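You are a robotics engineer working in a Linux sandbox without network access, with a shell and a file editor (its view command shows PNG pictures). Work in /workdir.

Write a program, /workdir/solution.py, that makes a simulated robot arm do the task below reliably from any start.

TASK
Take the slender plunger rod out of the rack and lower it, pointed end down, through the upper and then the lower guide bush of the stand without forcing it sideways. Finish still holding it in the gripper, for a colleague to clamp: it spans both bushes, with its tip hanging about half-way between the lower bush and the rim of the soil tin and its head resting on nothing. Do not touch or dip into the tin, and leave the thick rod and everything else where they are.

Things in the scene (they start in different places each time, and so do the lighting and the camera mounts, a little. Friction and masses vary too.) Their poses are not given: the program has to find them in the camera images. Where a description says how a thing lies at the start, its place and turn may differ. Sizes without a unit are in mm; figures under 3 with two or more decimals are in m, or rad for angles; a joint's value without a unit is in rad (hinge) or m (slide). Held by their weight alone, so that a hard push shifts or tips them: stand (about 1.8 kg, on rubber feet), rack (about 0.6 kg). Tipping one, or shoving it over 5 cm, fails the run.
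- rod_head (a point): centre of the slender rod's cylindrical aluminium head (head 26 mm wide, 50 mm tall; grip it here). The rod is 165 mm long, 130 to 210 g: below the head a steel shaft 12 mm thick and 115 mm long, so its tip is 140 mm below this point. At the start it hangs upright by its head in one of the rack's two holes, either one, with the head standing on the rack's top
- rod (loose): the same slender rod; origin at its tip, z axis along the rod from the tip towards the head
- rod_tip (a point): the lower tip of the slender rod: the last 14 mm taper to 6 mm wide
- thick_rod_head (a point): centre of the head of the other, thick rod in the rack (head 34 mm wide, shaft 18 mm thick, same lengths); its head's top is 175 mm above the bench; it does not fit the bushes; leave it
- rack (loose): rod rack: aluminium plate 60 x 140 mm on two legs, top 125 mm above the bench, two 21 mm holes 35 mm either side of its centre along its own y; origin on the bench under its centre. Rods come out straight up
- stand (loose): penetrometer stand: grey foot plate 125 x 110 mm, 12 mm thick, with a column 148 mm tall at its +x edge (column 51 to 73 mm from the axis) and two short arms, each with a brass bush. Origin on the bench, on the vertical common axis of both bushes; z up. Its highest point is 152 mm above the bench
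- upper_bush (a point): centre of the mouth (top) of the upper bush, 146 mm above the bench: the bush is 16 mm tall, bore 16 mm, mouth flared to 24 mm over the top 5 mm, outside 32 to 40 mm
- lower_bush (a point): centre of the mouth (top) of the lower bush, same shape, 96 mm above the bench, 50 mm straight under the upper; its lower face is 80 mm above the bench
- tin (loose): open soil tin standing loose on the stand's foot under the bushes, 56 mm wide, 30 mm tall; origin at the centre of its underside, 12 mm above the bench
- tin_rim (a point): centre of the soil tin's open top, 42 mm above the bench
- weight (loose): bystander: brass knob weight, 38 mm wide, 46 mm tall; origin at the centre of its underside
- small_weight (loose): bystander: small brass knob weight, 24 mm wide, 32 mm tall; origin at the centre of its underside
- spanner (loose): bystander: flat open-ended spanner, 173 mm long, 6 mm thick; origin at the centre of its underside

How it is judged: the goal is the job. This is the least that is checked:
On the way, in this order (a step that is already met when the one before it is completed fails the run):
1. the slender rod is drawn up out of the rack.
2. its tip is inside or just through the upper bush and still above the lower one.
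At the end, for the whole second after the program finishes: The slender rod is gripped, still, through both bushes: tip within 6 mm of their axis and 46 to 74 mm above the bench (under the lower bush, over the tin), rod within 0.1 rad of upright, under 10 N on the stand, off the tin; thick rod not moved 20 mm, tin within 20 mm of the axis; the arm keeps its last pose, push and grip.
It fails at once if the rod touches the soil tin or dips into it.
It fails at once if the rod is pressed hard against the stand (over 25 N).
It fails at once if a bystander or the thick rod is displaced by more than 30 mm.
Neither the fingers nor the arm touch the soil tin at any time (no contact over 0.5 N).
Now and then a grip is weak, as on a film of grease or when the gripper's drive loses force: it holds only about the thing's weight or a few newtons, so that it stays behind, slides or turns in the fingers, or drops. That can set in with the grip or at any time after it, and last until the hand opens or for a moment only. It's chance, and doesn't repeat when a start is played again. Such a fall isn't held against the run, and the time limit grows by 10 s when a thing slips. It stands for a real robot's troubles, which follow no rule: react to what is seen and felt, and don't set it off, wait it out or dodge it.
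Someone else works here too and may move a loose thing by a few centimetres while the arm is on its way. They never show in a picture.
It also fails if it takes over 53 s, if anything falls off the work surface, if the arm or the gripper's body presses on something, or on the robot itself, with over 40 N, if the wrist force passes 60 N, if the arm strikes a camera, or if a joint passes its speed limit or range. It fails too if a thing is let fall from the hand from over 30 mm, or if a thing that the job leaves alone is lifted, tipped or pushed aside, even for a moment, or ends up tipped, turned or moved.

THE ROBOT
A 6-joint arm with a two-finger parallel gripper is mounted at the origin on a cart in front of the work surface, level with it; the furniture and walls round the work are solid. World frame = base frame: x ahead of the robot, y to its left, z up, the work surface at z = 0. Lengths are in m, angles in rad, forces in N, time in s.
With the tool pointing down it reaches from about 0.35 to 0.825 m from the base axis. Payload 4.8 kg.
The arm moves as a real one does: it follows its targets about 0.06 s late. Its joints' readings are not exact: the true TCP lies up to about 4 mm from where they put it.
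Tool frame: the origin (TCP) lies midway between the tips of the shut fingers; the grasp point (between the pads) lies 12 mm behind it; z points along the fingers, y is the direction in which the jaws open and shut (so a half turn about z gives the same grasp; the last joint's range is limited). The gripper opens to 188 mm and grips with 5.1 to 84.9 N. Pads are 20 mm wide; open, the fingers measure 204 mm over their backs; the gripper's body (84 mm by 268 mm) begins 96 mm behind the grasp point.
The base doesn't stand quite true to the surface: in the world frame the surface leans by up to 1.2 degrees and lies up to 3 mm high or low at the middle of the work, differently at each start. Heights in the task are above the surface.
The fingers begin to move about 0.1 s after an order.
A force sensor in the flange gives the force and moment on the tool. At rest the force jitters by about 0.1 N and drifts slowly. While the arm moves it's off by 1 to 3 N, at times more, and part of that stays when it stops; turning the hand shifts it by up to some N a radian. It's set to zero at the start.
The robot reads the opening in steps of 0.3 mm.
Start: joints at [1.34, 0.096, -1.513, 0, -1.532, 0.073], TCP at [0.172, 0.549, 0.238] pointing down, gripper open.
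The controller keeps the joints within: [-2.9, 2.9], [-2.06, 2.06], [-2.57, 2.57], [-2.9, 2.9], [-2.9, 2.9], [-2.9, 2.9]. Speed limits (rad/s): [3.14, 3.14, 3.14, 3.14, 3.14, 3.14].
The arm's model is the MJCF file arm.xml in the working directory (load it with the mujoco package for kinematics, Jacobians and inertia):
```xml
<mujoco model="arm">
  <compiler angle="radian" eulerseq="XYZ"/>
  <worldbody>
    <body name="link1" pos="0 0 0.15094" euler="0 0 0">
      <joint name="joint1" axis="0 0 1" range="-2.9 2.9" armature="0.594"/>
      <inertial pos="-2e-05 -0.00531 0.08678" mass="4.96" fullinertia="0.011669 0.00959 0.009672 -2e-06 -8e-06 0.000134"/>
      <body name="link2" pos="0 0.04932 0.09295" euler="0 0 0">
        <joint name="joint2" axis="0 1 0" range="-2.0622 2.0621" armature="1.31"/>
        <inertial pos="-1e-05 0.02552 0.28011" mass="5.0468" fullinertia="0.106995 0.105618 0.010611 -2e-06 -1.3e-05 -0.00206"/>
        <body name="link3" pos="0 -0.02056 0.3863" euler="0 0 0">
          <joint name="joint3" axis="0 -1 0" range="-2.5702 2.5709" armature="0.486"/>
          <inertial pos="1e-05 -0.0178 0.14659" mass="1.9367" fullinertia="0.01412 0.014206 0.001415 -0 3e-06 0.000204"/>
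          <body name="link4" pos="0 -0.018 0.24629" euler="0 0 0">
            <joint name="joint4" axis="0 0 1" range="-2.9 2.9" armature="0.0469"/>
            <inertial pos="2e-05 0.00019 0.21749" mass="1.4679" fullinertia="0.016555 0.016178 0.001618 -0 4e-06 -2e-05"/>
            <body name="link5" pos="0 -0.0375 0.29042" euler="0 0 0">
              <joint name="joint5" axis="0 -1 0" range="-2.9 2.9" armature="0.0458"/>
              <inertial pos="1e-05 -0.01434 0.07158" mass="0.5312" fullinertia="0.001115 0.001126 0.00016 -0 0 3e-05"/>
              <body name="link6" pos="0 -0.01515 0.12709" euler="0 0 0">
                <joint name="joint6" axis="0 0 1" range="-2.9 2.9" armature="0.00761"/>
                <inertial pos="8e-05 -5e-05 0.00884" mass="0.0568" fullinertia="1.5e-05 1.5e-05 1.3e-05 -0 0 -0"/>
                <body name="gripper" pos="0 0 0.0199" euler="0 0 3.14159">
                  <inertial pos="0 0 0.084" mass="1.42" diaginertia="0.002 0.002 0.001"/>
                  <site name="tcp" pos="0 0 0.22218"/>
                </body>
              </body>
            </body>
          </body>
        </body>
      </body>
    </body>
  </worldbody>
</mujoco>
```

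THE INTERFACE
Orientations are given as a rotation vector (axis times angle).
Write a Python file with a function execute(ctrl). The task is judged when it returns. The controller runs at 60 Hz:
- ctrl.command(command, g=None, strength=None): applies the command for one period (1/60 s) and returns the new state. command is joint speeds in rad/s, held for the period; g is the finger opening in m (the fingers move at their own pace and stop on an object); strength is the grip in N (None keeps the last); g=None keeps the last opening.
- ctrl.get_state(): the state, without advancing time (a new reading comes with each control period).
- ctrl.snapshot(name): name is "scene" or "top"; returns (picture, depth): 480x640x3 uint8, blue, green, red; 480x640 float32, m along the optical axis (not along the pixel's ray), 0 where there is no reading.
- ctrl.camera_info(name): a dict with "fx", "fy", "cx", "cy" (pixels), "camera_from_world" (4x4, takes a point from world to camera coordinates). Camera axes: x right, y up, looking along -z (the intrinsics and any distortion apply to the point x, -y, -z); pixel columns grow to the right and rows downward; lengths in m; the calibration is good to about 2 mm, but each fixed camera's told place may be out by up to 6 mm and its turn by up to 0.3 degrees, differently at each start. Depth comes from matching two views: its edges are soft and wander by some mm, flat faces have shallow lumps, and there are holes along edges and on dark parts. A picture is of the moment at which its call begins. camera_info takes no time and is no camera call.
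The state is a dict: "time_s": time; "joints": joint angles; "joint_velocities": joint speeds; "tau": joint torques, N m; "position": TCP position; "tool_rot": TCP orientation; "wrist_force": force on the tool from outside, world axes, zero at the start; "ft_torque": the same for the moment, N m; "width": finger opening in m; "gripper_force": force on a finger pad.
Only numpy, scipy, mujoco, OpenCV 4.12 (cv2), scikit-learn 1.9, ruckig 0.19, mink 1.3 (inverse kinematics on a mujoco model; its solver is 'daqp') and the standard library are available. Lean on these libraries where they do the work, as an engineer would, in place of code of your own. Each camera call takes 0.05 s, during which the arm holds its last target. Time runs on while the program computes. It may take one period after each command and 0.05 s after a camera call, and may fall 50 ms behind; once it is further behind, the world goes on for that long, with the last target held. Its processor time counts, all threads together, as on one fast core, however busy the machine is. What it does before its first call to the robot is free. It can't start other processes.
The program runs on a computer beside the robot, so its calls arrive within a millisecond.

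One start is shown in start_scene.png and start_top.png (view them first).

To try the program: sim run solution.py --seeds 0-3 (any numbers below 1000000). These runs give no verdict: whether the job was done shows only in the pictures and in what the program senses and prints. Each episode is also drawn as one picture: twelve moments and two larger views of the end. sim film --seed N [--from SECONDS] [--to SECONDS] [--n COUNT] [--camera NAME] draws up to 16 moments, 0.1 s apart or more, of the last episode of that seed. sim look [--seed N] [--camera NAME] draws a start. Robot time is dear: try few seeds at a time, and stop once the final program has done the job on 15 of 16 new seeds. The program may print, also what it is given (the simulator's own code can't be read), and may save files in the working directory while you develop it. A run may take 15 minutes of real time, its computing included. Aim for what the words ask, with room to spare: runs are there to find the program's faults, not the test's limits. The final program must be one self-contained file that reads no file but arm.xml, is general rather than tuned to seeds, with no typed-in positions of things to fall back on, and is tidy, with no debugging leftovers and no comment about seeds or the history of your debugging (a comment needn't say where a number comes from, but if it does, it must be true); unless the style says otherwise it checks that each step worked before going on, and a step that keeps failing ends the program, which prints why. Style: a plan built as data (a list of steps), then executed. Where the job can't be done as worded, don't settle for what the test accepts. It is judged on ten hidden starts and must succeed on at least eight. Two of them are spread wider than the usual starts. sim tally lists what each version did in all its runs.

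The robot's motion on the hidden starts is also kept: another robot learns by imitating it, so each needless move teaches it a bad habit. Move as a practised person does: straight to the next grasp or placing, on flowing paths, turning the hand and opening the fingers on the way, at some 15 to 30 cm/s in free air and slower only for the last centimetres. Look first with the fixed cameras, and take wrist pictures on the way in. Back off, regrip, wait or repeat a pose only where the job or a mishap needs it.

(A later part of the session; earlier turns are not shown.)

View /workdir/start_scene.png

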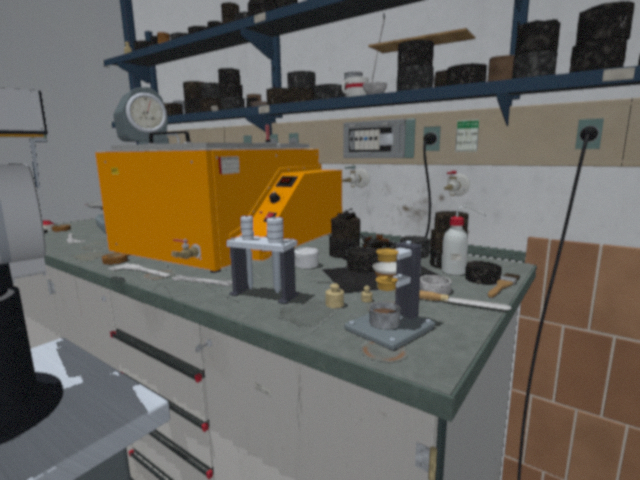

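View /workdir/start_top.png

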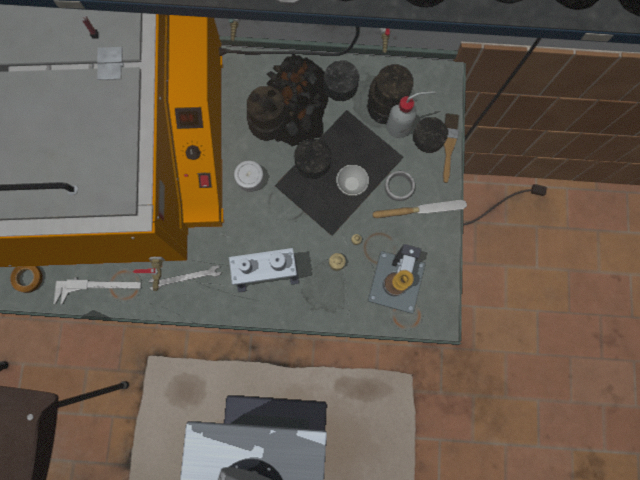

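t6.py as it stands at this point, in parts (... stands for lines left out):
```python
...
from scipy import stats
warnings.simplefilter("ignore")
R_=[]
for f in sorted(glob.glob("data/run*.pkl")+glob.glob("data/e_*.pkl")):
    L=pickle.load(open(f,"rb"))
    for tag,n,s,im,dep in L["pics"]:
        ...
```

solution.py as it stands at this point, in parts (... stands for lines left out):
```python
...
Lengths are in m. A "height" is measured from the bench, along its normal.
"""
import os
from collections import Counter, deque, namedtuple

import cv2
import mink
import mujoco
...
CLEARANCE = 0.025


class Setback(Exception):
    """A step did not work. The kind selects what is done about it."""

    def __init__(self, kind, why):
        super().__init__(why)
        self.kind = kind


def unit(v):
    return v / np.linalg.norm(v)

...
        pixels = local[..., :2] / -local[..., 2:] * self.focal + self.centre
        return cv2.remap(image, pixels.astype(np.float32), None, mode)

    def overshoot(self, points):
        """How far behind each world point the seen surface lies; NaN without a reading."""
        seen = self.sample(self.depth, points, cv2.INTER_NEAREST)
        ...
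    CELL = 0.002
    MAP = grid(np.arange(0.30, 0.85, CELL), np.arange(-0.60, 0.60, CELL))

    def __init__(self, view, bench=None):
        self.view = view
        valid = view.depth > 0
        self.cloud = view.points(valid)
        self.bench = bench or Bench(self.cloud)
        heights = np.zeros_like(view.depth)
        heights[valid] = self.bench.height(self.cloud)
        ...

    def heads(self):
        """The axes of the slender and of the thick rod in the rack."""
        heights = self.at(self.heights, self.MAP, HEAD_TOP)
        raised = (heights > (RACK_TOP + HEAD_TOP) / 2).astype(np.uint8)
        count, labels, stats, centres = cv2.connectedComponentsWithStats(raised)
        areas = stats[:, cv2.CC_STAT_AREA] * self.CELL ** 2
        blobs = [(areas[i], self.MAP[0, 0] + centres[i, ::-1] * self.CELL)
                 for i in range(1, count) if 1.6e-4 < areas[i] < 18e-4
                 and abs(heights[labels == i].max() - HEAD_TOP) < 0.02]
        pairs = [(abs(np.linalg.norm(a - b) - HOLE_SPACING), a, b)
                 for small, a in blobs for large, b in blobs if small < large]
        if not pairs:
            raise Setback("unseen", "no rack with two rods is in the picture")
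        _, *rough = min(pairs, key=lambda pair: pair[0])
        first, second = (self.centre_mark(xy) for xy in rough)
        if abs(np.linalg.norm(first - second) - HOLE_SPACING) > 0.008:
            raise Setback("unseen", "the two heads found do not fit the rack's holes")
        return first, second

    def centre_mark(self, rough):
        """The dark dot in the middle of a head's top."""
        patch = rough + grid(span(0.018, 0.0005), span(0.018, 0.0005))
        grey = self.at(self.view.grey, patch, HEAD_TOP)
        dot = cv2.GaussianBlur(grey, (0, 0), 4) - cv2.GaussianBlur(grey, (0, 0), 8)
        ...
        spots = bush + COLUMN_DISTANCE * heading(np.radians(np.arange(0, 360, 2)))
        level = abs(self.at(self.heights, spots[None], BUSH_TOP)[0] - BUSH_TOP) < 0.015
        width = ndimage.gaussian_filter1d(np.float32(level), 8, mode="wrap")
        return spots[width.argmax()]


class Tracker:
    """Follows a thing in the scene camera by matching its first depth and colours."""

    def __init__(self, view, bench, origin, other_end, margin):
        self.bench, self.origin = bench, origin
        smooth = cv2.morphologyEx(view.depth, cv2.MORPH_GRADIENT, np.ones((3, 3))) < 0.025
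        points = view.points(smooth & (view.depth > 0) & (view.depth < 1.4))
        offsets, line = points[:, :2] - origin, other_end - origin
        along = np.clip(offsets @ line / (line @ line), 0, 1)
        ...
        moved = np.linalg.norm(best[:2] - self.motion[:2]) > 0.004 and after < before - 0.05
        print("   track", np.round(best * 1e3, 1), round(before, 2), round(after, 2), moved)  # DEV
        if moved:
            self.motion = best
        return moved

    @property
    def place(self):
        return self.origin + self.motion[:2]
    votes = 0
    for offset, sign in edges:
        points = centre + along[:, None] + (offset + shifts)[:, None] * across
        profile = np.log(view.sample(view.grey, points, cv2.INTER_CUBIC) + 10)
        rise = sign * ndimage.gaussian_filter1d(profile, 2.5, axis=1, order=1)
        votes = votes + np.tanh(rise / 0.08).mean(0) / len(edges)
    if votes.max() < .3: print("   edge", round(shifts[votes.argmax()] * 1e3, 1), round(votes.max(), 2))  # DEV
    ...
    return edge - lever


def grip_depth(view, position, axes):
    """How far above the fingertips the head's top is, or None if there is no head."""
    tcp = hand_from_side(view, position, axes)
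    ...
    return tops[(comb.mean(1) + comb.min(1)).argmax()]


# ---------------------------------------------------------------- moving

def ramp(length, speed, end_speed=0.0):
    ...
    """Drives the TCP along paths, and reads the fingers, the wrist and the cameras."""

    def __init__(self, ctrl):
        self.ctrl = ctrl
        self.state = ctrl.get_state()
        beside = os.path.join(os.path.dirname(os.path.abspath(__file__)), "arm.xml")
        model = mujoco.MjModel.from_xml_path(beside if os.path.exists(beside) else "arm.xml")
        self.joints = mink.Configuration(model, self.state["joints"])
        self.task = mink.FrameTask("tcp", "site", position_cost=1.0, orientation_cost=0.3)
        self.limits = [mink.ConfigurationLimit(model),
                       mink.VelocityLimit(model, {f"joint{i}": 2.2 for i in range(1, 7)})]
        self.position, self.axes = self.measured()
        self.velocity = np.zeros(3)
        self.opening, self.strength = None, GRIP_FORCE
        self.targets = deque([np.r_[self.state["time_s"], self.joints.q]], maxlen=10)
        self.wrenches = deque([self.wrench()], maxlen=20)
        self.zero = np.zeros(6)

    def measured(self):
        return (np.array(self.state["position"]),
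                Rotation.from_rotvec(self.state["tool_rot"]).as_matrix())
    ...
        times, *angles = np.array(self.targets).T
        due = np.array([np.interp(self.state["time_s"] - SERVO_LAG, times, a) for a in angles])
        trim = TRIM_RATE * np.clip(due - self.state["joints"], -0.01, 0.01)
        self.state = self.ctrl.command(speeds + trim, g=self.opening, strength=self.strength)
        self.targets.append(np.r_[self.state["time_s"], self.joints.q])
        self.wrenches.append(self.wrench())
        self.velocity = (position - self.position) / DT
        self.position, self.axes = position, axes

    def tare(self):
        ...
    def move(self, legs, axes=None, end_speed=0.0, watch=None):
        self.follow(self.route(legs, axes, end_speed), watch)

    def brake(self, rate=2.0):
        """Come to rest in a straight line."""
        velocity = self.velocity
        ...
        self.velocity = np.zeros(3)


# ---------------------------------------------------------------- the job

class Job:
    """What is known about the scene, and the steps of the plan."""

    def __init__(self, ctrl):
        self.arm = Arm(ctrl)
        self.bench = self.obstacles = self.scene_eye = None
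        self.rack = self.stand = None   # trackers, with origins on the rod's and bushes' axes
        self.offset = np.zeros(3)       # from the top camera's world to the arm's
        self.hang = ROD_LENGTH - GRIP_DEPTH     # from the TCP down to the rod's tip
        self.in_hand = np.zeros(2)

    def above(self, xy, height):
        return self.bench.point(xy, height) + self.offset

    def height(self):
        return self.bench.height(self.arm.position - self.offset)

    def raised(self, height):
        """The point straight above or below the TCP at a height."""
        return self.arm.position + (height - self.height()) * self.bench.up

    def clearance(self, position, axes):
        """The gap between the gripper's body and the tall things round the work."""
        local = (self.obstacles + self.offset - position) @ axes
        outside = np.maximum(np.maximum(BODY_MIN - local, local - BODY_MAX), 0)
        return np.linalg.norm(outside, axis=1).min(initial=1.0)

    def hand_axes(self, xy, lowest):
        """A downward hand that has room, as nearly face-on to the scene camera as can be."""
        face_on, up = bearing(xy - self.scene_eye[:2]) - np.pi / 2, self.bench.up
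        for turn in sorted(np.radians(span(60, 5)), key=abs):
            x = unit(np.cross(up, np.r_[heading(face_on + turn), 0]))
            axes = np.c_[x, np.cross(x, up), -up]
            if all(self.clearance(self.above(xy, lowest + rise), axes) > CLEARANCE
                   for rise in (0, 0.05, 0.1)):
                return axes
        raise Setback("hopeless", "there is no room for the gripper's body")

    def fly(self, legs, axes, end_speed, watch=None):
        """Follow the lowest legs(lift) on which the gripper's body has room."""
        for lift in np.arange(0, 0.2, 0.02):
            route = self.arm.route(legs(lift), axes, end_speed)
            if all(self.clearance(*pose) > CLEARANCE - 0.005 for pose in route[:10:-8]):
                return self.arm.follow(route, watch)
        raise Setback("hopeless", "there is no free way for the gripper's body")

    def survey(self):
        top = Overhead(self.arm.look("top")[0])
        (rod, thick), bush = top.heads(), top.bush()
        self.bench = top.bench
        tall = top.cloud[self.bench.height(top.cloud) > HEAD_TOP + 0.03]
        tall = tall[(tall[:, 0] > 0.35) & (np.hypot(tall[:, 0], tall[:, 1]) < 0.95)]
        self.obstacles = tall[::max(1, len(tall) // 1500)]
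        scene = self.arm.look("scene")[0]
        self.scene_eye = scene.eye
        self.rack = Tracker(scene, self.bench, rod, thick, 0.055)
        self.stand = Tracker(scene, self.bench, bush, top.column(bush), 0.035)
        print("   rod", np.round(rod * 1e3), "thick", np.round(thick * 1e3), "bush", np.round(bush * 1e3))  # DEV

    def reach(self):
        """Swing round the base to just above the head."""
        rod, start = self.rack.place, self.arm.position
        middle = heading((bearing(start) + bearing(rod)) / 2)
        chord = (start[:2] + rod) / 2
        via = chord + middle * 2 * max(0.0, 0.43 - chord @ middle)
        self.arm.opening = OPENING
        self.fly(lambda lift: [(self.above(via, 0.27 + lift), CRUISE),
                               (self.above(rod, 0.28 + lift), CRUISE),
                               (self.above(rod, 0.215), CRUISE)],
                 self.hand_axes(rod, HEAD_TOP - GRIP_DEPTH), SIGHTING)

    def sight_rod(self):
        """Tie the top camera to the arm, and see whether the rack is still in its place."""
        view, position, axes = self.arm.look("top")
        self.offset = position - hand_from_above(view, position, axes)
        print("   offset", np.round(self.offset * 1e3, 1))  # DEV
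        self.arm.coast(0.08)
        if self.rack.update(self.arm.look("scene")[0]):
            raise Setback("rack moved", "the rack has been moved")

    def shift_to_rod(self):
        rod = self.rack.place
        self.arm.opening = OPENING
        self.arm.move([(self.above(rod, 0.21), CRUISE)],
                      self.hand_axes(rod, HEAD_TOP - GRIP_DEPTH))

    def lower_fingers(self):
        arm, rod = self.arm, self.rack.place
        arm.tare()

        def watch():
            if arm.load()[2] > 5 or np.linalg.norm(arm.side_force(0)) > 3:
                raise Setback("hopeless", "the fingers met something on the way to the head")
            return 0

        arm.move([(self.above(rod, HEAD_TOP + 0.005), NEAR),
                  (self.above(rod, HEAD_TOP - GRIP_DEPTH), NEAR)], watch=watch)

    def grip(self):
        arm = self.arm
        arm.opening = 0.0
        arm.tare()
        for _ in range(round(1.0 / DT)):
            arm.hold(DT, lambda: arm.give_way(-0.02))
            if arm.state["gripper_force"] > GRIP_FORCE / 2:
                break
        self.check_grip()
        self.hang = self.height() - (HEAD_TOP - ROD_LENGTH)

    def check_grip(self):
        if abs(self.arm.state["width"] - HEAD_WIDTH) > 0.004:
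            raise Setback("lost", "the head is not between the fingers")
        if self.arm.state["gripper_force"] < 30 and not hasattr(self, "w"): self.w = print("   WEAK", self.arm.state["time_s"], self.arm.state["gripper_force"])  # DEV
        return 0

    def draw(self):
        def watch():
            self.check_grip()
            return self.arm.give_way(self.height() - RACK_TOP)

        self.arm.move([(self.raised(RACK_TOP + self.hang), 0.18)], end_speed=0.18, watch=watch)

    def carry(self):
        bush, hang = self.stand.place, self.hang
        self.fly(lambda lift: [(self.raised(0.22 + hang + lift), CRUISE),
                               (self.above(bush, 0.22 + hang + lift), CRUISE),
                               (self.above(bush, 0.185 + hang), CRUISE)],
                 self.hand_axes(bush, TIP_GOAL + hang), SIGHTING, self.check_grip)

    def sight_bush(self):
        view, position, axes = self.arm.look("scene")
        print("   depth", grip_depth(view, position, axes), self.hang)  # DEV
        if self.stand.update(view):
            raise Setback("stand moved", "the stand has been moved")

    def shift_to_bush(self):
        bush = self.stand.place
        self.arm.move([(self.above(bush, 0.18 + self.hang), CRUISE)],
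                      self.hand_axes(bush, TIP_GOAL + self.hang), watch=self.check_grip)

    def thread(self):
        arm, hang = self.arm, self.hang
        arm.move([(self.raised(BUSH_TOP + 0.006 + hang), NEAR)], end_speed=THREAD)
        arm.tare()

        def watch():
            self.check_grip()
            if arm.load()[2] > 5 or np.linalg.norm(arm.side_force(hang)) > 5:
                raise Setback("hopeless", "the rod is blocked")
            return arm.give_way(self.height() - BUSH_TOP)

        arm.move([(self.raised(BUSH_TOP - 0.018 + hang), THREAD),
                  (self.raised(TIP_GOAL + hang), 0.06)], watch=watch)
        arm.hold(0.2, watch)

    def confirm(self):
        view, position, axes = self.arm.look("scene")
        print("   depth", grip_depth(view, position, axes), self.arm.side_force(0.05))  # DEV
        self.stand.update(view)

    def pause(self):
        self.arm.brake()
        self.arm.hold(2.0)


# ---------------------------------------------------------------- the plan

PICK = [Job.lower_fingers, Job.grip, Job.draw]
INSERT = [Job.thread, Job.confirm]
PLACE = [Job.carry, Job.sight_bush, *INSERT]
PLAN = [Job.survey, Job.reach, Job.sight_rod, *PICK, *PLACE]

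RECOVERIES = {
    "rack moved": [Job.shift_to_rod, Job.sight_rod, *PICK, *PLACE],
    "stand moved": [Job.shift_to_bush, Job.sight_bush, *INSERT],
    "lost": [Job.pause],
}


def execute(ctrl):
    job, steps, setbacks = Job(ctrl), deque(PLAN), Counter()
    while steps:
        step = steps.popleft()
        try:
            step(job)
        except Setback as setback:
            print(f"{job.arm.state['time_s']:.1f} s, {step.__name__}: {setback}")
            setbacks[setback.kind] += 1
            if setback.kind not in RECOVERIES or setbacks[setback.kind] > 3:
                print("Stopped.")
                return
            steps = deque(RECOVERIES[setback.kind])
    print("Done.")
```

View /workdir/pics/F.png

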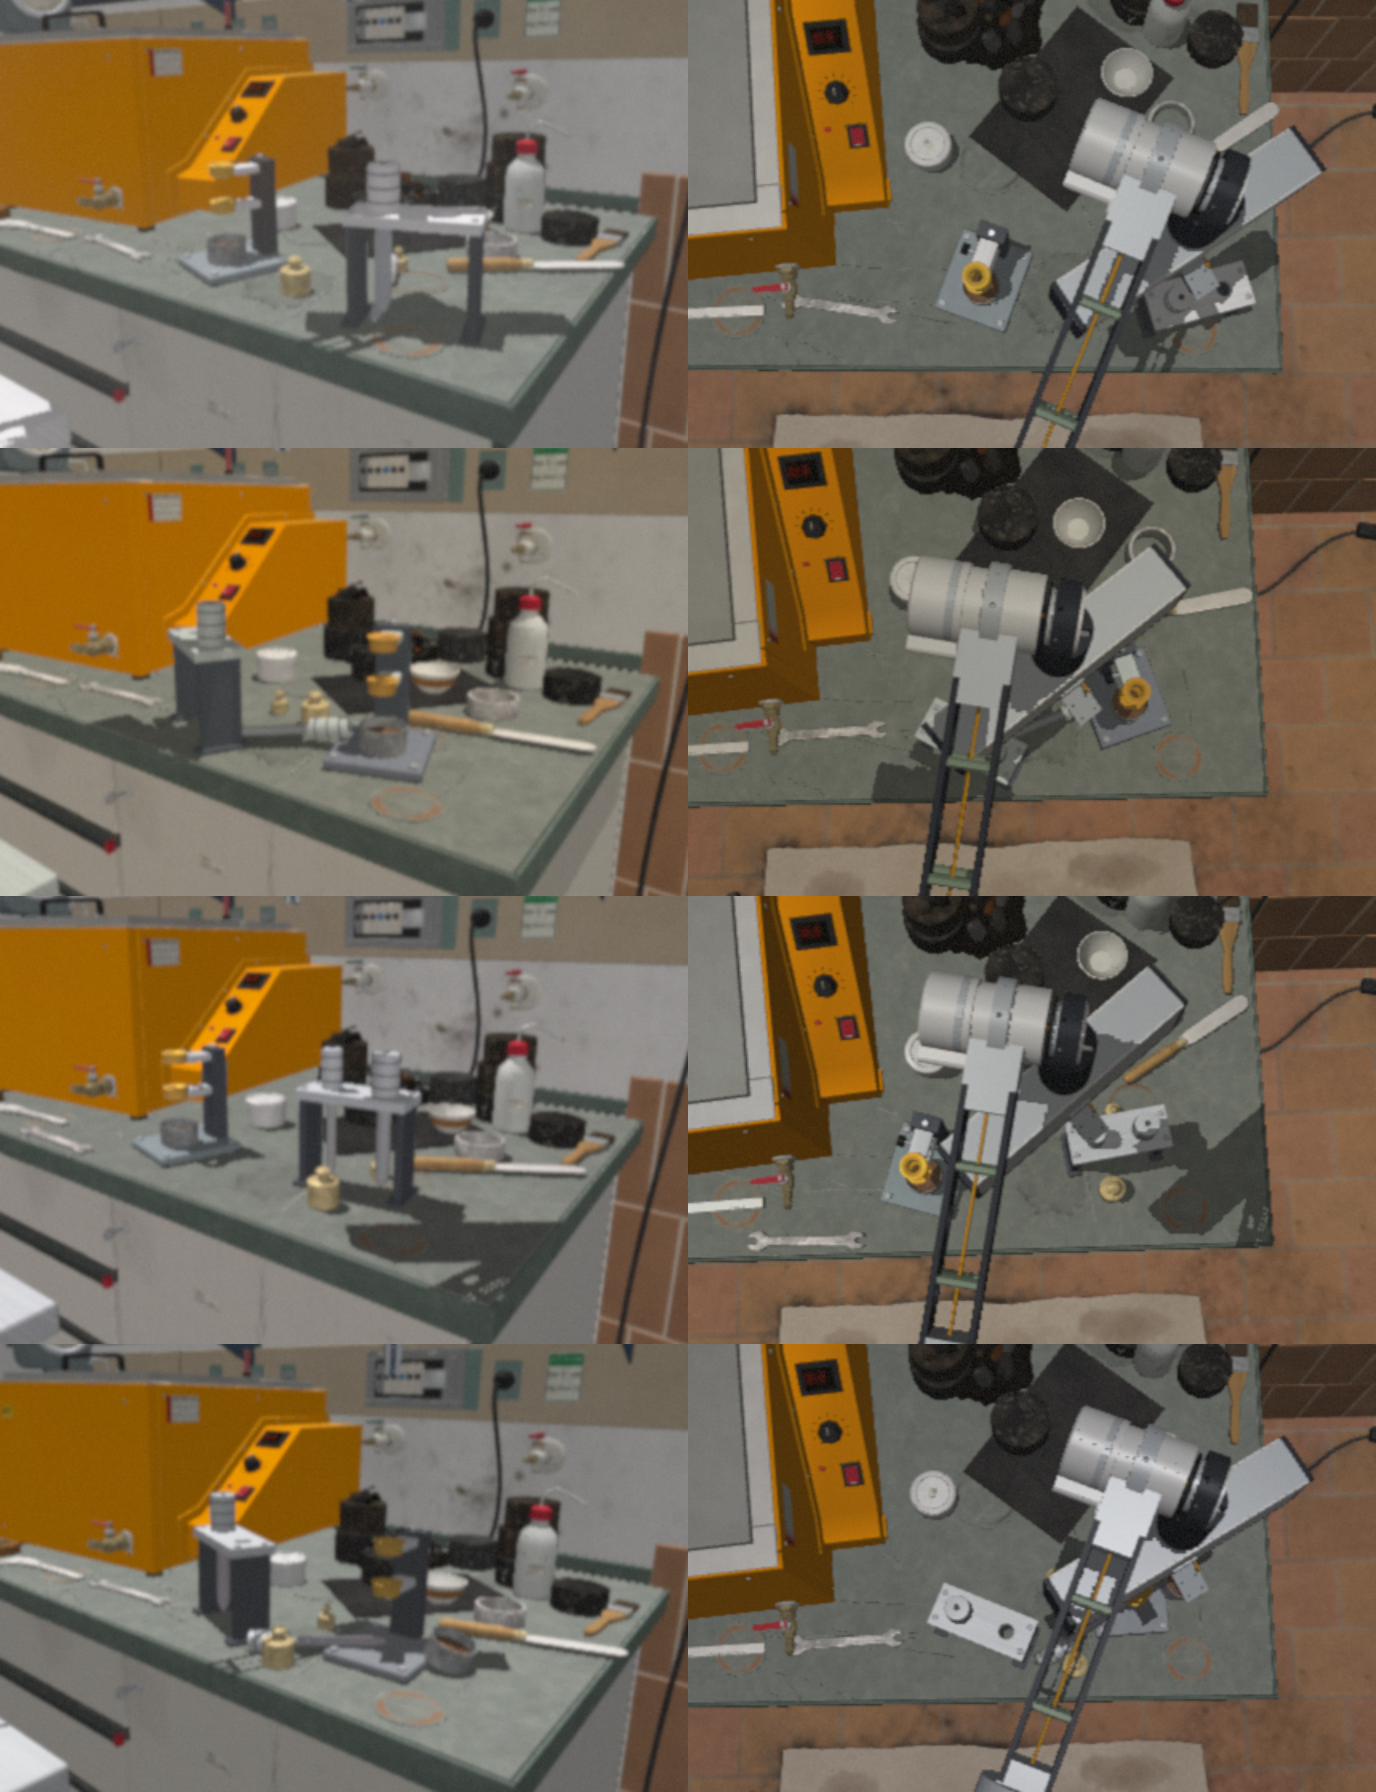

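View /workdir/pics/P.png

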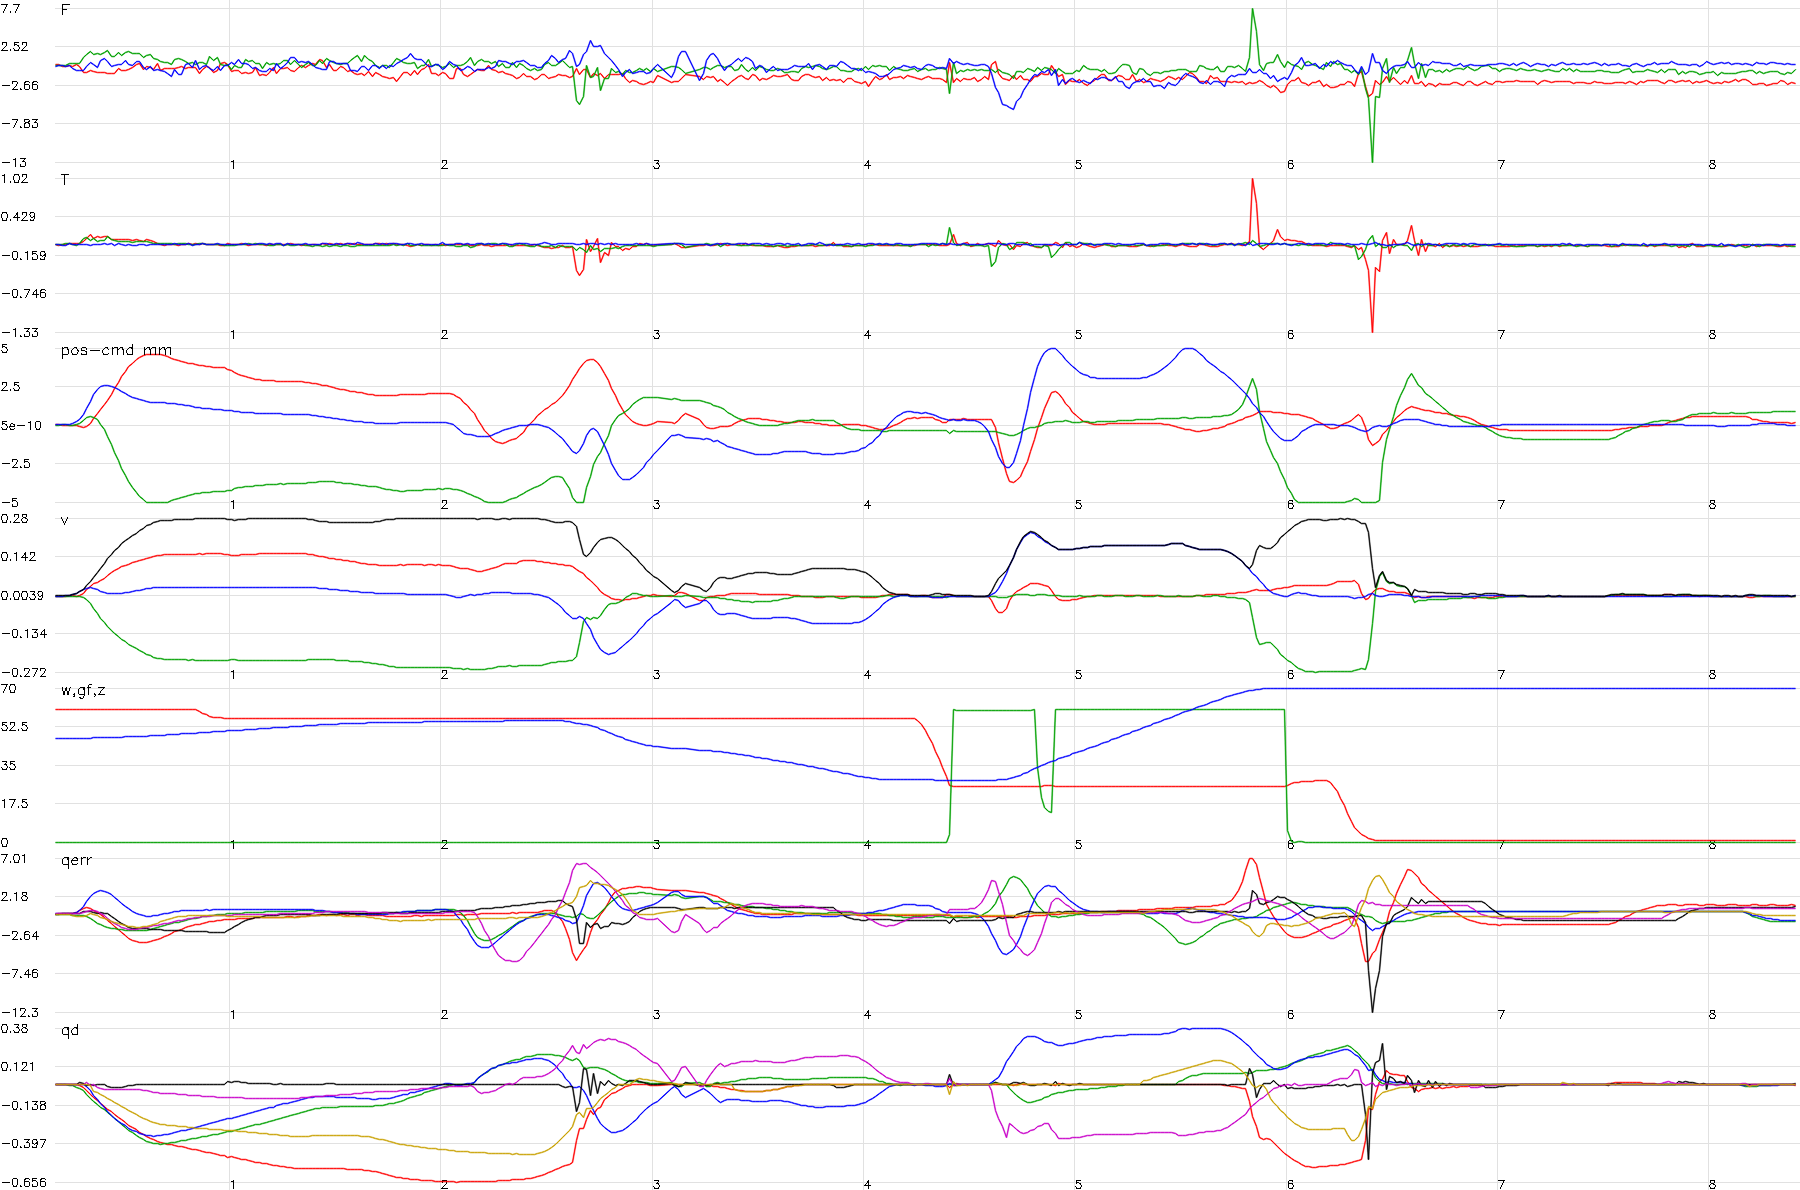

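```bash
cd /workdir; cp solution.py v1_solution.py; cat > ed2.py <<'E'
s=open("solution.py").read()
def between(a,b,new):
    global s
    i=s.index(a);j=s.index(b,i) if b else len(s);s=s[:i]+new+s[j:]
def rep(a,b):
    global s
    assert a in s,a
    s=s.replace(a,b)
between("import os","class Setback",'''from collections import Counter, deque

import cv2
import mink
import mujoco
import numpy as np
import ruckig
from scipy import ndimage, optimize
from scipy.spatial.transform import Rotation

DT = 1 / 60

# The rod, the rack and the stand.
ROD_LENGTH, HEAD_LENGTH, HEAD_WIDTH = 0.165, 0.050, 0.026
GROOVES = np.array([0.009, 0.025, 0.041])       # below the head's top
RACK_TOP, HOLE_SPACING = 0.125, 0.070
HEAD_TOP = RACK_TOP + HEAD_LENGTH               # of a rod in the rack
BUSH_TOP, BUSH_RADIUS, COLUMN_DISTANCE = 0.146, 0.0195, 0.062
LOWER_BUSH_FACE, TIN_RIM = 0.080, 0.042
TIP_GOAL = (LOWER_BUSH_FACE + TIN_RIM) / 2

# The gripper, in the tool frame. The shell is the light-coloured cover of its body.
FLANGE = 0.222
SHELL_HALF = np.array([0.026, 0.130])
SHELL_TOP, SHELL_BOTTOM = -0.221, -0.130
BODY_MIN, BODY_MAX = np.array([-0.058, -0.134, -0.222]), np.array([0.026, 0.134, -0.108])
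OPENING, GRIP_FORCE = 0.056, 60.0
GRIP_DEPTH = 0.037                              # from the head's top down to the fingertips
LEAST_GRIP_DEPTH = 0.018

# Motion.
CRUISE, DRAW, NEAR, SLOW, ENTER = 0.28, 0.18, 0.10, 0.06, 0.04      # speeds
ACCELERATION, JERK = 0.7, 6.0
SERVO_LAG, TRIM_RATE = 0.06, 6.0
CLEARANCE = 0.025                               # round the gripper's body
HAND_CRUISE, HAND_HOVER = 0.280, 0.215          # heights of the empty hand's TCP
TIP_CRUISE, TIP_HOVER = 0.215, 0.185            # heights of the carried rod's tip

MAX_SETBACKS = 3                                # of one kind


''')
between("class Setback","def unit",'''class Setback(Exception):
    """A step did not work. The kind selects what is done about it."""

    def __init__(self, kind, why, where=None):
        super().__init__(why)
        self.kind, self.where = kind, where


''')
rep('''    def overshoot(''','''    def shade(self, points):
        """Log brightness at world points, so that contrast does not depend on the light."""
        return np.log(np.maximum(self.sample(self.grey, points, cv2.INTER_CUBIC), 0) + 10)

    def overshoot(''')
rep('''        profile = np.log(view.sample(view.grey, points, cv2.INTER_CUBIC) + 10)
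        rise = sign * ndimage.gaussian_filter1d(profile, 2.5''','''        rise = sign * ndimage.gaussian_filter1d(view.shade(points), 2.5''')
rep("def __init__(self, view, bench=None):","def __init__(self, view):");rep("bench or Bench","Bench")
between("        areas = stats","    def centre_mark",'''        areas = stats[:, cv2.CC_STAT_AREA] * self.CELL ** 2
        blobs = [self.MAP[0, 0] + centres[i, ::-1] * self.CELL for i in range(1, count)
                 if 1e-4 < areas[i] < 20e-4 and abs(heights[labels == i].max() - HEAD_TOP) < 0.02]
        if len(blobs) >= 2:
            pair = min(combinations(blobs, 2), key=misfit)
            marks = [self.centre_mark(rough) for rough in pair]
            if misfit(marks) < 0.008:
                return sorted(marks, key=self.bulk)
        raise Setback("unseen", "no rack with two rods is in the picture")

    def bulk(self, axis):
        """The mean height of a disc about as wide as the thick head."""
        patch = grid(span(0.018, 0.001), span(0.018, 0.001))
        disc = np.linalg.norm(patch, axis=-1) < 0.018
        return self.at(self.heights, axis + patch, HEAD_TOP)[disc].clip(RACK_TOP).mean()

''')
rep('''        heights = self.at(self.heights, self.MAP, HEAD_TOP)
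''','''        def misfit(pair):
            return abs(np.linalg.norm(pair[0] - pair[1]) - HOLE_SPACING)

        heights = self.at(self.heights, self.MAP, HEAD_TOP)
''')
rep("from collections import Counter, deque\n","from collections import Counter, deque\nfrom itertools import combinations\n")
rep('''        return spots[width.argmax()]
''','''        return spots[width.argmax()]

    def tall_things(self):
        """Points, about 15 mm apart, on whatever is high enough to meet the gripper's body."""
        points = self.cloud[(self.bench.height(self.cloud) > HEAD_TOP + 0.03)
                            & (self.cloud[:, 0] > 0.35)
                            & (np.hypot(self.cloud[:, 0], self.cloud[:, 1]) < 0.95)]
        cells = np.floor(points / 0.015) @ [1, 1e3, 1e6]
        return points[np.unique(cells, return_index=True)[1]]
''')
between("class Tracker","        smooth = ",'''class Holder:
    """The rack or the stand, followed in the scene camera by its first depth and colours.

    `origin` is the axis of the hole for the rod and `top` the height of that hole's mouth.
    The thing lies within `margin` of the line from `origin` to `other_end`.
    """

    def __init__(self, view, bench, top, origin, other_end, margin):
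        self.bench, self.top, self.origin = bench, top, origin
''')
rep('''        if moved:
            self.motion = best
        return moved
''','''        if moved and after > 0.6:
            raise Setback("unseen", "the rack or the stand has gone from its place")
        if moved:
            self.motion = best
        return moved

    def holds_rod(self, view):
        """Whether the camera's sight is blocked where a head standing here would be."""
        column = [self.bench.point(self.place, self.top + h) for h in np.arange(0.02, 0.04, 0.002)]
        points = np.array(column) + np.outer(span(0.004, 0.002), view.axes[:, 0])[:, None]
        return np.mean(view.overshoot(points) < 0.025) > 0.3
''')
between("def grip_depth","# ---------------------------------------------------------------- moving",'''def grip_depth(view, tcp, axes):
    """How far above the fingertips the head's top is: by depth, then by the head's grooves."""
    levels = np.arange(-0.06, 0.075, 0.0005)
    front = tcp + unit(np.r_[view.eye[:2] - tcp[:2], 0]) * HEAD_WIDTH / 2
    points = front + grid(span(0.005, 0.001), -levels) @ axes.T[1:]
    solid = (abs(view.overshoot(points) - 0.003) < 0.022).mean(0) * (levels > -0.01)
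    if solid.sum() < 16:
        raise Setback("unseen", "the head cannot be seen between the fingers")
    rough = levels[ndimage.gaussian_filter1d(solid, 4, order=1).argmin()]
    darkness = ndimage.gaussian_filter1d(view.shade(points).mean(0), 3, order=2)
    tops = rough + 0.003 + span(0.009, 0.0005)
    comb = np.interp(tops[:, None] - GROOVES, levels, darkness)
    return tops[(comb.mean(1) + comb.min(1)).argmax()]


def rod_lean(view, tcp, axes, depth):
    """The rod's turn about the jaws' axis, from the ranges of its head and of its lower end."""
    levels = np.arange(0.008, ROD_LENGTH - 0.015, 0.002)        # below the head's top
    points = tcp + grid(span(0.008, 0.001), levels - depth) @ axes.T[1:]
    nearest = np.nan_to_num(view.overshoot(points), nan=1.0).min(0)
    seen = abs(nearest) < 0.06
    head, shaft = seen & (levels < 0.035), seen & (levels > 0.105)
    if head.sum() < 5 or shaft.sum() < 10:
        return 0.0
    thinner = 0.0165        # how much further away an upright shaft reads than the head
    swing = np.percentile(nearest[shaft], 25) - np.median(nearest[head]) - thinner
    return swing / (levels[shaft].mean() - levels[head].mean()) / (unit(tcp - view.eye) @ axes[:, 0])


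''')
between("        self.ctrl = ctrl","        self.joints = ",'''        model = mujoco.MjModel.from_xml_path("arm.xml")
        self.ctrl = ctrl
        self.state = ctrl.get_state()
''')
rep('''        self.zero = np.zeros(6)
''','''        self.zero = np.zeros(6)
        self.weak_for = 0.0             # how long the pads' force has been low
''')
rep('''        self.wrenches.append(self.wrench())
''','''        self.wrenches.append(self.wrench())
        self.weak_for = self.weak_for + DT if self.state["gripper_force"] < GRIP_FORCE / 2 else 0.0
''')
rep("self.opening, self.strength = None, GRIP_FORCE","self.opening = None");rep("strength=self.strength","strength=GRIP_FORCE")
between("    def brake(","# ---------------------------------------------------------------- the job",'''    def brake(self, rate=1.5):
        """Come to rest in a straight line."""
        velocity = self.velocity
        count = int(np.linalg.norm(velocity) / rate / DT) + 1
        for share in np.linspace(1, 0, count + 1)[1:]:
            self.tick(self.position + velocity * share * DT, self.axes)

    def coast(self, seconds):
        for _ in range(round(seconds / DT)):
            self.tick(self.position + self.velocity * DT, self.axes)

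    def hold(self, seconds, watch=None):
        self.follow([(self.position, self.axes)] * round(seconds / DT), watch)
        self.velocity = np.zeros(3)


''')
between("class Job:",None,'''class Job:
    """What is known about the scene, and the steps that plans are made of."""

    def __init__(self, ctrl):
        self.arm = Arm(ctrl)
        self.bench = self.obstacles = self.scene_eye = None
        self.holders = {}
        self.top_offset = np.zeros(3)   # from the top camera's world to the arm's
        self.side_offset = np.zeros(3)  # from the scene camera's world to the arm's
        self.depth = GRIP_DEPTH         # of the head between the fingers
        self.lean = 0.0                 # of the rod between the fingers
        self.misses = 0                 # how often the tip has missed the hole

    # Geometry

    @property
    def hang(self):
        """From the TCP down to the rod's tip."""
        return ROD_LENGTH - self.depth

    def above(self, xy, height):
        return self.bench.point(xy, height) + self.top_offset

    def height(self):
        return self.bench.height(self.arm.position - self.top_offset)

    def distance_to(self, xy):
        return np.linalg.norm(self.bench.foot(self.arm.position - self.top_offset) - xy)

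    def raised(self, height):
        """The point straight above or below the TCP at a height."""
        return self.arm.position + (height - self.height()) * self.bench.up

    def aim(self, where):
        """Where to put the tip: on the hole, or after misses to either side of it, along
        the scene camera's line of sight, in which the rod's place is least sure."""
        place = self.holders[where].place
        return place + unit(place - self.scene_eye[:2]) * (0, 0, 0.007, -0.007)[self.misses]

    def clearance(self, position, axes):
        """The gap between the gripper's body and the tall things round the work."""
        local = (self.obstacles + self.top_offset - position) @ axes
        outside = np.maximum(np.maximum(BODY_MIN - local, local - BODY_MAX), 0)
        return np.linalg.norm(outside, axis=1).min(initial=1.0)

    def hand_axes(self, xy, lowest):
        """A hand with room to come down, as nearly face-on to the scene camera as can be."""
        face_on, up = bearing(xy - self.scene_eye[:2]) - np.pi / 2, self.bench.up
        for turn in sorted(np.radians(span(60, 5)), key=abs):
            x = unit(np.cross(up, np.r_[heading(face_on + turn), 0]))
            axes = np.c_[x, np.cross(x, up), -up]
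            if all(self.clearance(self.above(xy, lowest + rise), axes) > CLEARANCE
                   for rise in (0, 0.1)):
                return axes @ Rotation.from_euler("y", -self.lean).as_matrix()
        raise Setback("no room", "there is no room for the gripper's body")

    def fly(self, corners, hover, axes, watch=None):
        """Go by the corners, lifted if the gripper's body needs it, and down through `hover`."""
        for lift in np.arange(0, 0.2, 0.02):
            legs = [(corner + lift * self.bench.up, CRUISE) for corner in corners]
            route = self.arm.route([*legs, (hover, CRUISE)], axes, end_speed=SLOW)
            if all(self.clearance(*pose) > CLEARANCE - 0.008 for pose in route[:10:-8]):
                return self.arm.follow(route, watch)
        raise Setback("no room", "there is no free way for the gripper's body")

    # Checks

    def tie_top_camera(self):
        view, position, axes = self.arm.look("top")
        offset = position - hand_from_above(view, position, axes)
        print("   offset", np.round(offset * 1e3, 1))  # DEV
        return offset

    def side_view(self):
        """A scene picture, with the TCP in it and the hand's axes."""
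        view, position, axes = self.arm.look("scene")
        with suppress(Setback):         # the body can be above the picture's edge
            self.side_offset = position - hand_from_side(view, position, axes)
        return view, position - self.side_offset, axes

    def check_place(self, where, view, kind):
        if self.holders[where].update(view):
            raise Setback(kind, f"the {where} has been moved", where)

    def check_head(self):
        if abs(self.arm.state["width"] - HEAD_WIDTH) > 0.004:
            raise Setback("lost", "the rod has slipped out of the fingers")
        return np.zeros(3)

    def check_grip(self):
        self.check_head()
        if self.arm.weak_for > 0.2:
            raise Setback("weak grip", "the gripper has lost its force")
        return np.zeros(3)

    def check_slide(self, picture, kind, tolerance):
        depth = grip_depth(*picture)
        print("   depth", round(depth * 1e3, 1))  # DEV
        slide, self.depth = self.depth - depth, depth
        if abs(slide) > tolerance:
            raise Setback(kind, f"the rod has slid {slide * 1000:.0f} mm in the fingers")

    def feel_down(self, where, tip_height, speed, end_speed=0.0):
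        """Lower the rod, giving way sideways and slowing under load. False if it is stopped."""
        arm, up = self.arm, self.bench.up
        pace, stalled = max(-arm.velocity @ up, 0.0), 0.0
        while (left := self.height() - self.hang - tip_height) > 1e-4:
            self.check_head()
            lever = min(self.hang, self.height() - self.holders[where].top)
            push, side = arm.load()[:3] @ up, np.linalg.norm(arm.side_force(lever))
            ease = np.clip((3.0 - max(side, push - 2.0)) / 2.0, 0, 1)
            stalled = stalled + DT if ease < 0.2 else 0.0
            if push > 6.0 or side > 6.0 or stalled > 0.6:
                arm.velocity = np.zeros(3)
                return False
            wanted = min(speed * ease, np.sqrt(end_speed ** 2 + 0.4 * left))
            pace += np.clip(wanted - pace, -3 * ACCELERATION * DT, ACCELERATION / 2 * DT)
            arm.tick(arm.position - up * min(pace * DT, left) + arm.give_way(lever), arm.axes)
        arm.velocity = -up * (pace if end_speed else 0.0)
        return True

    def missed(self, where):
        self.misses = min(self.misses + 1, 3)
        return Setback("blocked", f"the rod does not go freely into the {where}", where)

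    # Steps

    def survey(self):
        """Find the bench, the slender rod, the bushes and what is in the way."""
        top = Overhead(self.arm.look("top")[0])
        (rod, thick_rod), bush = top.heads(), top.bush()
        self.bench, self.obstacles = top.bench, top.tall_things()
        scene = self.arm.look("scene")[0]
        self.scene_eye = scene.eye
        self.holders = {
            "rack": Holder(scene, self.bench, RACK_TOP, rod, thick_rod, 0.055),
            "stand": Holder(scene, self.bench, BUSH_TOP, bush, top.column(bush), 0.035)}
        print("   rod", np.round(rod * 1e3), "thick", np.round(thick_rod * 1e3), "bush", np.round(bush * 1e3))  # DEV

    def reach(self, where):
        """Bring the open hand over the head, keeping away from the arm's base."""
        holder, start = self.holders[where], self.arm.position
        hover = holder.top - RACK_TOP + HAND_HOVER
        if self.distance_to(holder.place) > 0.1:
            outwards = heading((bearing(start) + bearing(holder.place)) / 2)
            middle = (start[:2] + holder.place) / 2
            middle += outwards * max(0.0, 0.45 - middle @ outwards)
            corners = [self.above(middle, HAND_CRUISE), self.above(holder.place, HAND_CRUISE)]
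        else:
            corners = [self.above(holder.place, hover + 0.012)]
        if self.height() < hover - 0.02 and self.distance_to(holder.place) < 0.1:
            corners.insert(0, self.raised(hover + 0.012))
        self.arm.opening, self.lean = OPENING, 0.0
        self.fly(corners, self.above(holder.place, hover),
                 self.hand_axes(holder.place, holder.top + HEAD_LENGTH - GRIP_DEPTH))

    def sight_head(self, where):
        """Tie the cameras to the arm, and see that the rod is still where it was."""
        self.top_offset = self.tie_top_camera()
        self.arm.coast(0.08)
        self.check_place(where, self.side_view()[0], "head moved")

    def straddle(self, where):
        """Lower the open fingers round the head."""
        arm, holder = self.arm, self.holders[where]
        head_top = holder.top + HEAD_LENGTH
        arm.tare()

        def watch():
            if arm.load()[2] > 6 or np.linalg.norm(arm.side_force(0)) > 4:
                arm.velocity = np.zeros(3)
                raise Setback("bad grasp", "the fingers met something on the way down", where)
            return np.zeros(3)

        arm.move([(self.above(holder.place, min(head_top + 0.005, self.height())), NEAR),
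                  (self.above(holder.place, head_top - GRIP_DEPTH), NEAR)], watch=watch)

    def grip(self, where):
        arm = self.arm
        arm.opening = 0.0
        for _ in range(round(0.6 / DT)):
            arm.hold(DT, lambda: arm.give_way(-0.02))
            if not arm.weak_for:
                break
        if abs(arm.state["width"] - HEAD_WIDTH) > 0.004 or arm.weak_for:
            raise Setback("bad grasp", "the fingers have no firm hold of the slender head", where)
        self.depth, self.lean, self.misses = GRIP_DEPTH, 0.0, 0

    def draw(self, where, firm=True):
        """Lift the rod straight up until its tip is level with the hole's mouth."""
        top = self.holders[where].top
        check = self.check_grip if firm else self.check_head
        if self.height() - self.hang < top - 0.005:
            self.arm.move([(self.raised(top + self.hang), DRAW)], end_speed=DRAW,
                          watch=lambda: check() + self.arm.give_way(self.height() - top))

    def carry(self, where, firm=True):
        """Bring the hanging rod over the hole."""
        target, hang = self.aim(where), self.hang
        over = hang + (TIP_CRUISE if self.distance_to(target) > 0.06 else TIP_HOVER + 0.01)
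        lowest = self.holders[where].top + HEAD_LENGTH - GRIP_DEPTH
        self.fly([self.raised(over), self.above(target, over)],
                 self.above(target, TIP_HOVER + hang), self.hand_axes(target, lowest),
                 self.check_grip if firm else self.check_head)

    def sight_hole(self, where):
        """Tie the top camera to the arm here too, and look at the hole and at the grip."""
        with suppress(Setback):         # the earlier tie is good to a few millimetres
            offset = self.tie_top_camera()
            if np.linalg.norm((offset - self.top_offset)[:2]) < 0.006:
                self.top_offset = np.r_[offset[:2], (offset[2] + self.top_offset[2]) / 2]
        self.arm.coast(0.08)
        picture = self.side_view()
        if where == "stand":
            self.check_slide(picture, "slid", 0.006)
        self.check_place(where, picture[0], "hole moved")

    def enter(self, where):
        """Centre the tip over the hole and feel it in."""
        top = self.holders[where].top
        self.arm.move([(self.above(self.aim(where), top + 0.018 + self.hang), NEAR),
                       (self.above(self.aim(where), top + 0.007 + self.hang), SLOW)],
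                      end_speed=ENTER, watch=self.check_head)
        self.arm.tare()
        if not self.feel_down(where, top - 0.016, ENTER, ENTER):
            raise self.missed(where)

    def thread(self):
        """Feel the tip on into the lower bush, and look once more before it nears the tin."""
        if not self.feel_down("stand", LOWER_BUSH_FACE + 0.005, SLOW, ENTER):
            raise self.missed("stand")
        picture = self.side_view()
        self.check_place("stand", picture[0], "hole moved")
        self.check_slide(picture, "slid in bushes", 0.003)

    def set_height(self):
        """Bring the tip half-way between the lower bush and the tin, free of side load."""
        arm, goal = self.arm, TIP_GOAL + self.hang

        def watch():
            return self.check_head() + arm.give_way(goal - BUSH_TOP)

        if self.height() < goal:
            arm.move([(self.raised(goal), SLOW)], watch=watch)
        elif not self.feel_down("stand", TIP_GOAL, SLOW):
            raise self.missed("stand")
        arm.hold(0.2, watch)

    def confirm(self):
        picture = self.side_view()
        self.check_grip()
        self.check_place("stand", picture[0], "hole moved")
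        self.check_slide(picture, "slid in bushes", 0.002)
        side = np.linalg.norm(self.arm.side_force(self.height() - BUSH_TOP))
        if side > 2.0:
            raise self.missed("stand")
        print(f"The rod hangs in both bushes, its tip {(self.height() - self.hang) * 1000:.0f} mm "
              f"above the bench, with {side:.1f} N sideways.")

    # Steps that only a mishap needs

    def stop(self):
        self.arm.brake()

    def gauge(self, free):
        """Watch a disturbed rod: does it still creep and, if it hangs free, has it turned?"""
        self.arm.brake()
        depths, leans = [], []
        for _ in range(4):
            self.arm.hold(0.08, self.check_grip)
            picture = self.side_view()
            depths.append(grip_depth(*picture))
            leans.append(rod_lean(*picture, depths[-1]))
        self.depth = np.mean(depths[-2:])
        print("   gauge", np.round(depths, 4), np.round(leans, 3))  # DEV
        if free:
            self.lean = np.mean(leans) if abs(np.mean(leans)) > 0.035 else 0.0
        if np.mean(depths[:2]) - self.depth > 0.001 or self.depth < LEAST_GRIP_DEPTH:
            raise Setback("weak grip", "the rod is not held safely")

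    def back_to_rack(self):
        """Bring the tip into the rack's hole, unless it has not yet left it."""
        rack = self.holders["rack"]
        in_hole = self.distance_to(rack.place) < 0.01 and self.height() - self.hang < RACK_TOP
        self.arm.brake(ACCELERATION)
        if not in_hole:
            if self.distance_to(self.holders["stand"].place) < 0.02:
                self.draw("stand", firm=False)
            self.carry("rack", firm=False)
            self.sight_hole("rack")
            self.enter("rack")

    def seat(self):
        """Stand the head on the rack. A rod that has slid gets there early."""
        seated = HEAD_TOP - ROD_LENGTH
        if not (self.feel_down("rack", seated + GRIP_DEPTH, NEAR, ENTER)
                or self.height() < HEAD_TOP):
            raise self.missed("rack")
        self.feel_down("rack", seated, ENTER)

    def release(self):
        self.arm.brake()
        self.arm.opening = OPENING
        self.arm.hold(0.3)

    def find_rod(self):
        """See where a rod that has left the fingers is."""
        view = self.arm.look("scene")[0]
        for where in ("stand", "rack"):
            if self.holders[where].holds_rod(view):
                raise Setback("found", f"the rod hangs in the {where}", where)
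        raise Setback("fallen", "the rod has fallen, and cannot be picked up upright")


# ---------------------------------------------------------------- the plan

FINISH = [(Job.set_height,), (Job.confirm,)]
INSERT = [(Job.carry, "stand"), (Job.sight_hole, "stand"), (Job.enter, "stand"),
          (Job.thread,), *FINISH]
TAKE = [(Job.straddle, "rack"), (Job.grip, "rack"), (Job.draw, "rack"), *INSERT]
FETCH = [(Job.reach, "rack"), (Job.sight_head, "rack"), *TAKE]
PLAN = [(Job.survey,), *FETCH]

RETAKE = [(Job.straddle, "stand"), (Job.grip, "stand"), *FINISH]
REFETCH = [(Job.reach, "stand"), (Job.sight_head, "stand"), *RETAKE]
REGRIP = [(Job.back_to_rack,), (Job.seat,), (Job.release,), *TAKE]
RISE = (Job.draw, "stand")

# What replaces the rest of the plan after a setback of a kind, at a place.
RECOVERIES = {
    ("head moved", "rack"): FETCH,
    ("head moved", "stand"): REFETCH,
    ("bad grasp", "rack"): [(Job.release,), *FETCH],
    ("bad grasp", "stand"): [(Job.release,), *REFETCH],
    ("hole moved", "stand"): [RISE, *INSERT],
    ("hole moved", "rack"): REGRIP,
    ("blocked", "stand"): [RISE, (Job.carry, "stand"), (Job.gauge, True), *INSERT],
    ("blocked", "rack"): [(Job.draw, "rack", False), (Job.carry, "rack", False), *REGRIP],
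    ("slid", None): [(Job.gauge, True), *INSERT],
    ("slid in bushes", None): [(Job.gauge, False), *FINISH],
    ("weak grip", None): REGRIP,
    ("lost", None): [(Job.release,), (Job.find_rod,)],
    ("found", "rack"): FETCH,
    ("found", "stand"): REFETCH,
}


def execute(ctrl):
    job, steps, setbacks = Job(ctrl), deque(PLAN), Counter()
    while steps:
        step = action, *arguments = steps.popleft()
        try:
            action(job, *arguments)
        except Setback as setback:
            print(f"{job.arm.state['time_s']:.1f} s, {action.__name__}: {setback}.")
            case = setback.kind, setback.where
            setbacks[case] += 1
            if setback.kind == "unseen":
                recovery = [(Job.stop,), step, *steps]
            else:
                recovery = RECOVERIES.get(case)
            if recovery is None or setbacks[case] > MAX_SETBACKS:
                job.stop()
                print(f"Stopped with the job not done: {setback}.")
                return
            steps = deque(recovery)
''')
rep("from itertools","from contextlib import suppress\nfrom itertools")
open("solution.py","w").write(s)
E
python ed2.py; cat > t8.py <<'E'
import pickle,glob,numpy as np,solution as S,time,io,contextlib
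np.set_printoptions(precision=1,suppress=True,linewidth=200)
D=[]
for f in sorted(glob.glob("data/run*.pkl")+glob.glob("data/s?.pkl")):
    L=pickle.load(open(f,"rb"))
    V=[S.View(*L["pics"][0][3:],L["info"]["top"])] if "pics" in L else [S.View(*x,L["top_info"]) for x in L["top"]]
    for v in V:
        t=time.time();T=S.Overhead(v);a,b=T.heads();c=T.bush();o=T.tall_things();D.append((T.bulk(b)-T.bulk(a))*1e3)
    s=""
    if "pics" in L:
        sc=[p for p in L["pics"] if p[1]=="scene"];V=[S.View(*p[3:],L["info"]["scene"]) for p in (sc[0],sc[-1])]
        H=[S.Holder(V[0],T.bench,.125,a,b,.055),S.Holder(V[0],T.bench,.146,c,T.column(c),.035)]
        s=[bool(h.holds_rod(v)) for v in V for h in H]
    print(f,a*1e3,round(D[-1],1),len(o),round(time.time()-t,3),s)
print(np.mean(D),np.std(D),min(D))
class J(S.Job):
    def __init__(s): s.bench=T.bench;s.obstacles=o;s.top_offset=np.zeros(3);s.scene_eye=np.array([-.1,-.6,.3]);s.lean=0
j=J()
for y in(.04,.07,.1,.13):
    r=[]
    for x in(.42,.46,.5,.55,.6,.65):
        try:A=j.hand_axes(np.array([x,y]),.138);r.append(round(np.degrees(S.bearing(A[:,1])-S.bearing([x+.1,y+.6]))+90))
        except S.Setback:r.append(None)
    print(y,r)
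E
python t8.py
```

```text
data/run0.pkl [ 476.8 -352.9] 9.0 1871 0.268 [True, False, False, False]
data/run1.pkl [457.6   7.4] 11.0 1649 0.098 [True, False, False, False]
data/run10.pkl [ 586.6 -316.5] 13.5 1647 0.111 [True, False, False, True]
data/run11.pkl [ 501.1 -229.8] 15.3 2014 0.108 [True, False, False, True]
data/run12.pkl [494.9  10.1] 8.3 1716 0.098 [True, False, False, True]
data/run13.pkl [442.3 -36.3] 17.6 1760 0.106 [True, False, False, True]
data/run2.pkl [ 522.7 -189.9] 8.1 1887 0.094 [True, False, False, False]
data/run3.pkl [459.6 -71.1] 9.9 1749 0.095 [True, False, False, False]
data/run4.pkl [ 545.6 -237. ] 10.1 1863 0.106 [True, False, False, True]
data/run5.pkl [511.6  41.5] 14.7 1744 0.096 [True, False, False, True]
data/run6.pkl [ 439.6 -250.3] 15.0 1523 0.108 [True, False, False, False]
data/run7.pkl [ 557.  -147.8] 12.7 1506 0.095 [True, False, False, True]
data/run8.pkl [ 537.5 -382.5] 8.5 1602 0.087 [True, False, False, True]
data/run9.pkl [464.   40.6] 15.5 1874 0.094 [True, False, False, True]
data/s0.pkl [ 477.5 -352.8] 8.6 1878 0.057 
data/s1.pkl [457.7   7.2] 9.7 1668 0.058 
data/s2.pkl [ 523.3 -189.7] 12.6 1886 0.059 
data/s3.pkl [459.4 -71.2] 15.1 1727 0.062 
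data/s4.pkl [ 545.8 -237. ] 7.7 1873 0.067 
data/s5.pkl [511.9  41.2] 4.6 1752 0.059 
data/s6.pkl [ 439.4 -250.2] 10.5 1572 0.063 
data/s7.pkl [ 556.6 -147.7] 10.9 1486 0.067 
11.157884 3.0091393 4.634127
0.04 [0, 0, 0, 0, 0, 0]
0.07 [0, 0, 0, 0, 10, 15]
0.1 [0, 0, 0, 0, 20, 30]
0.13 [0, 0, 0, 20, 35, None]
```

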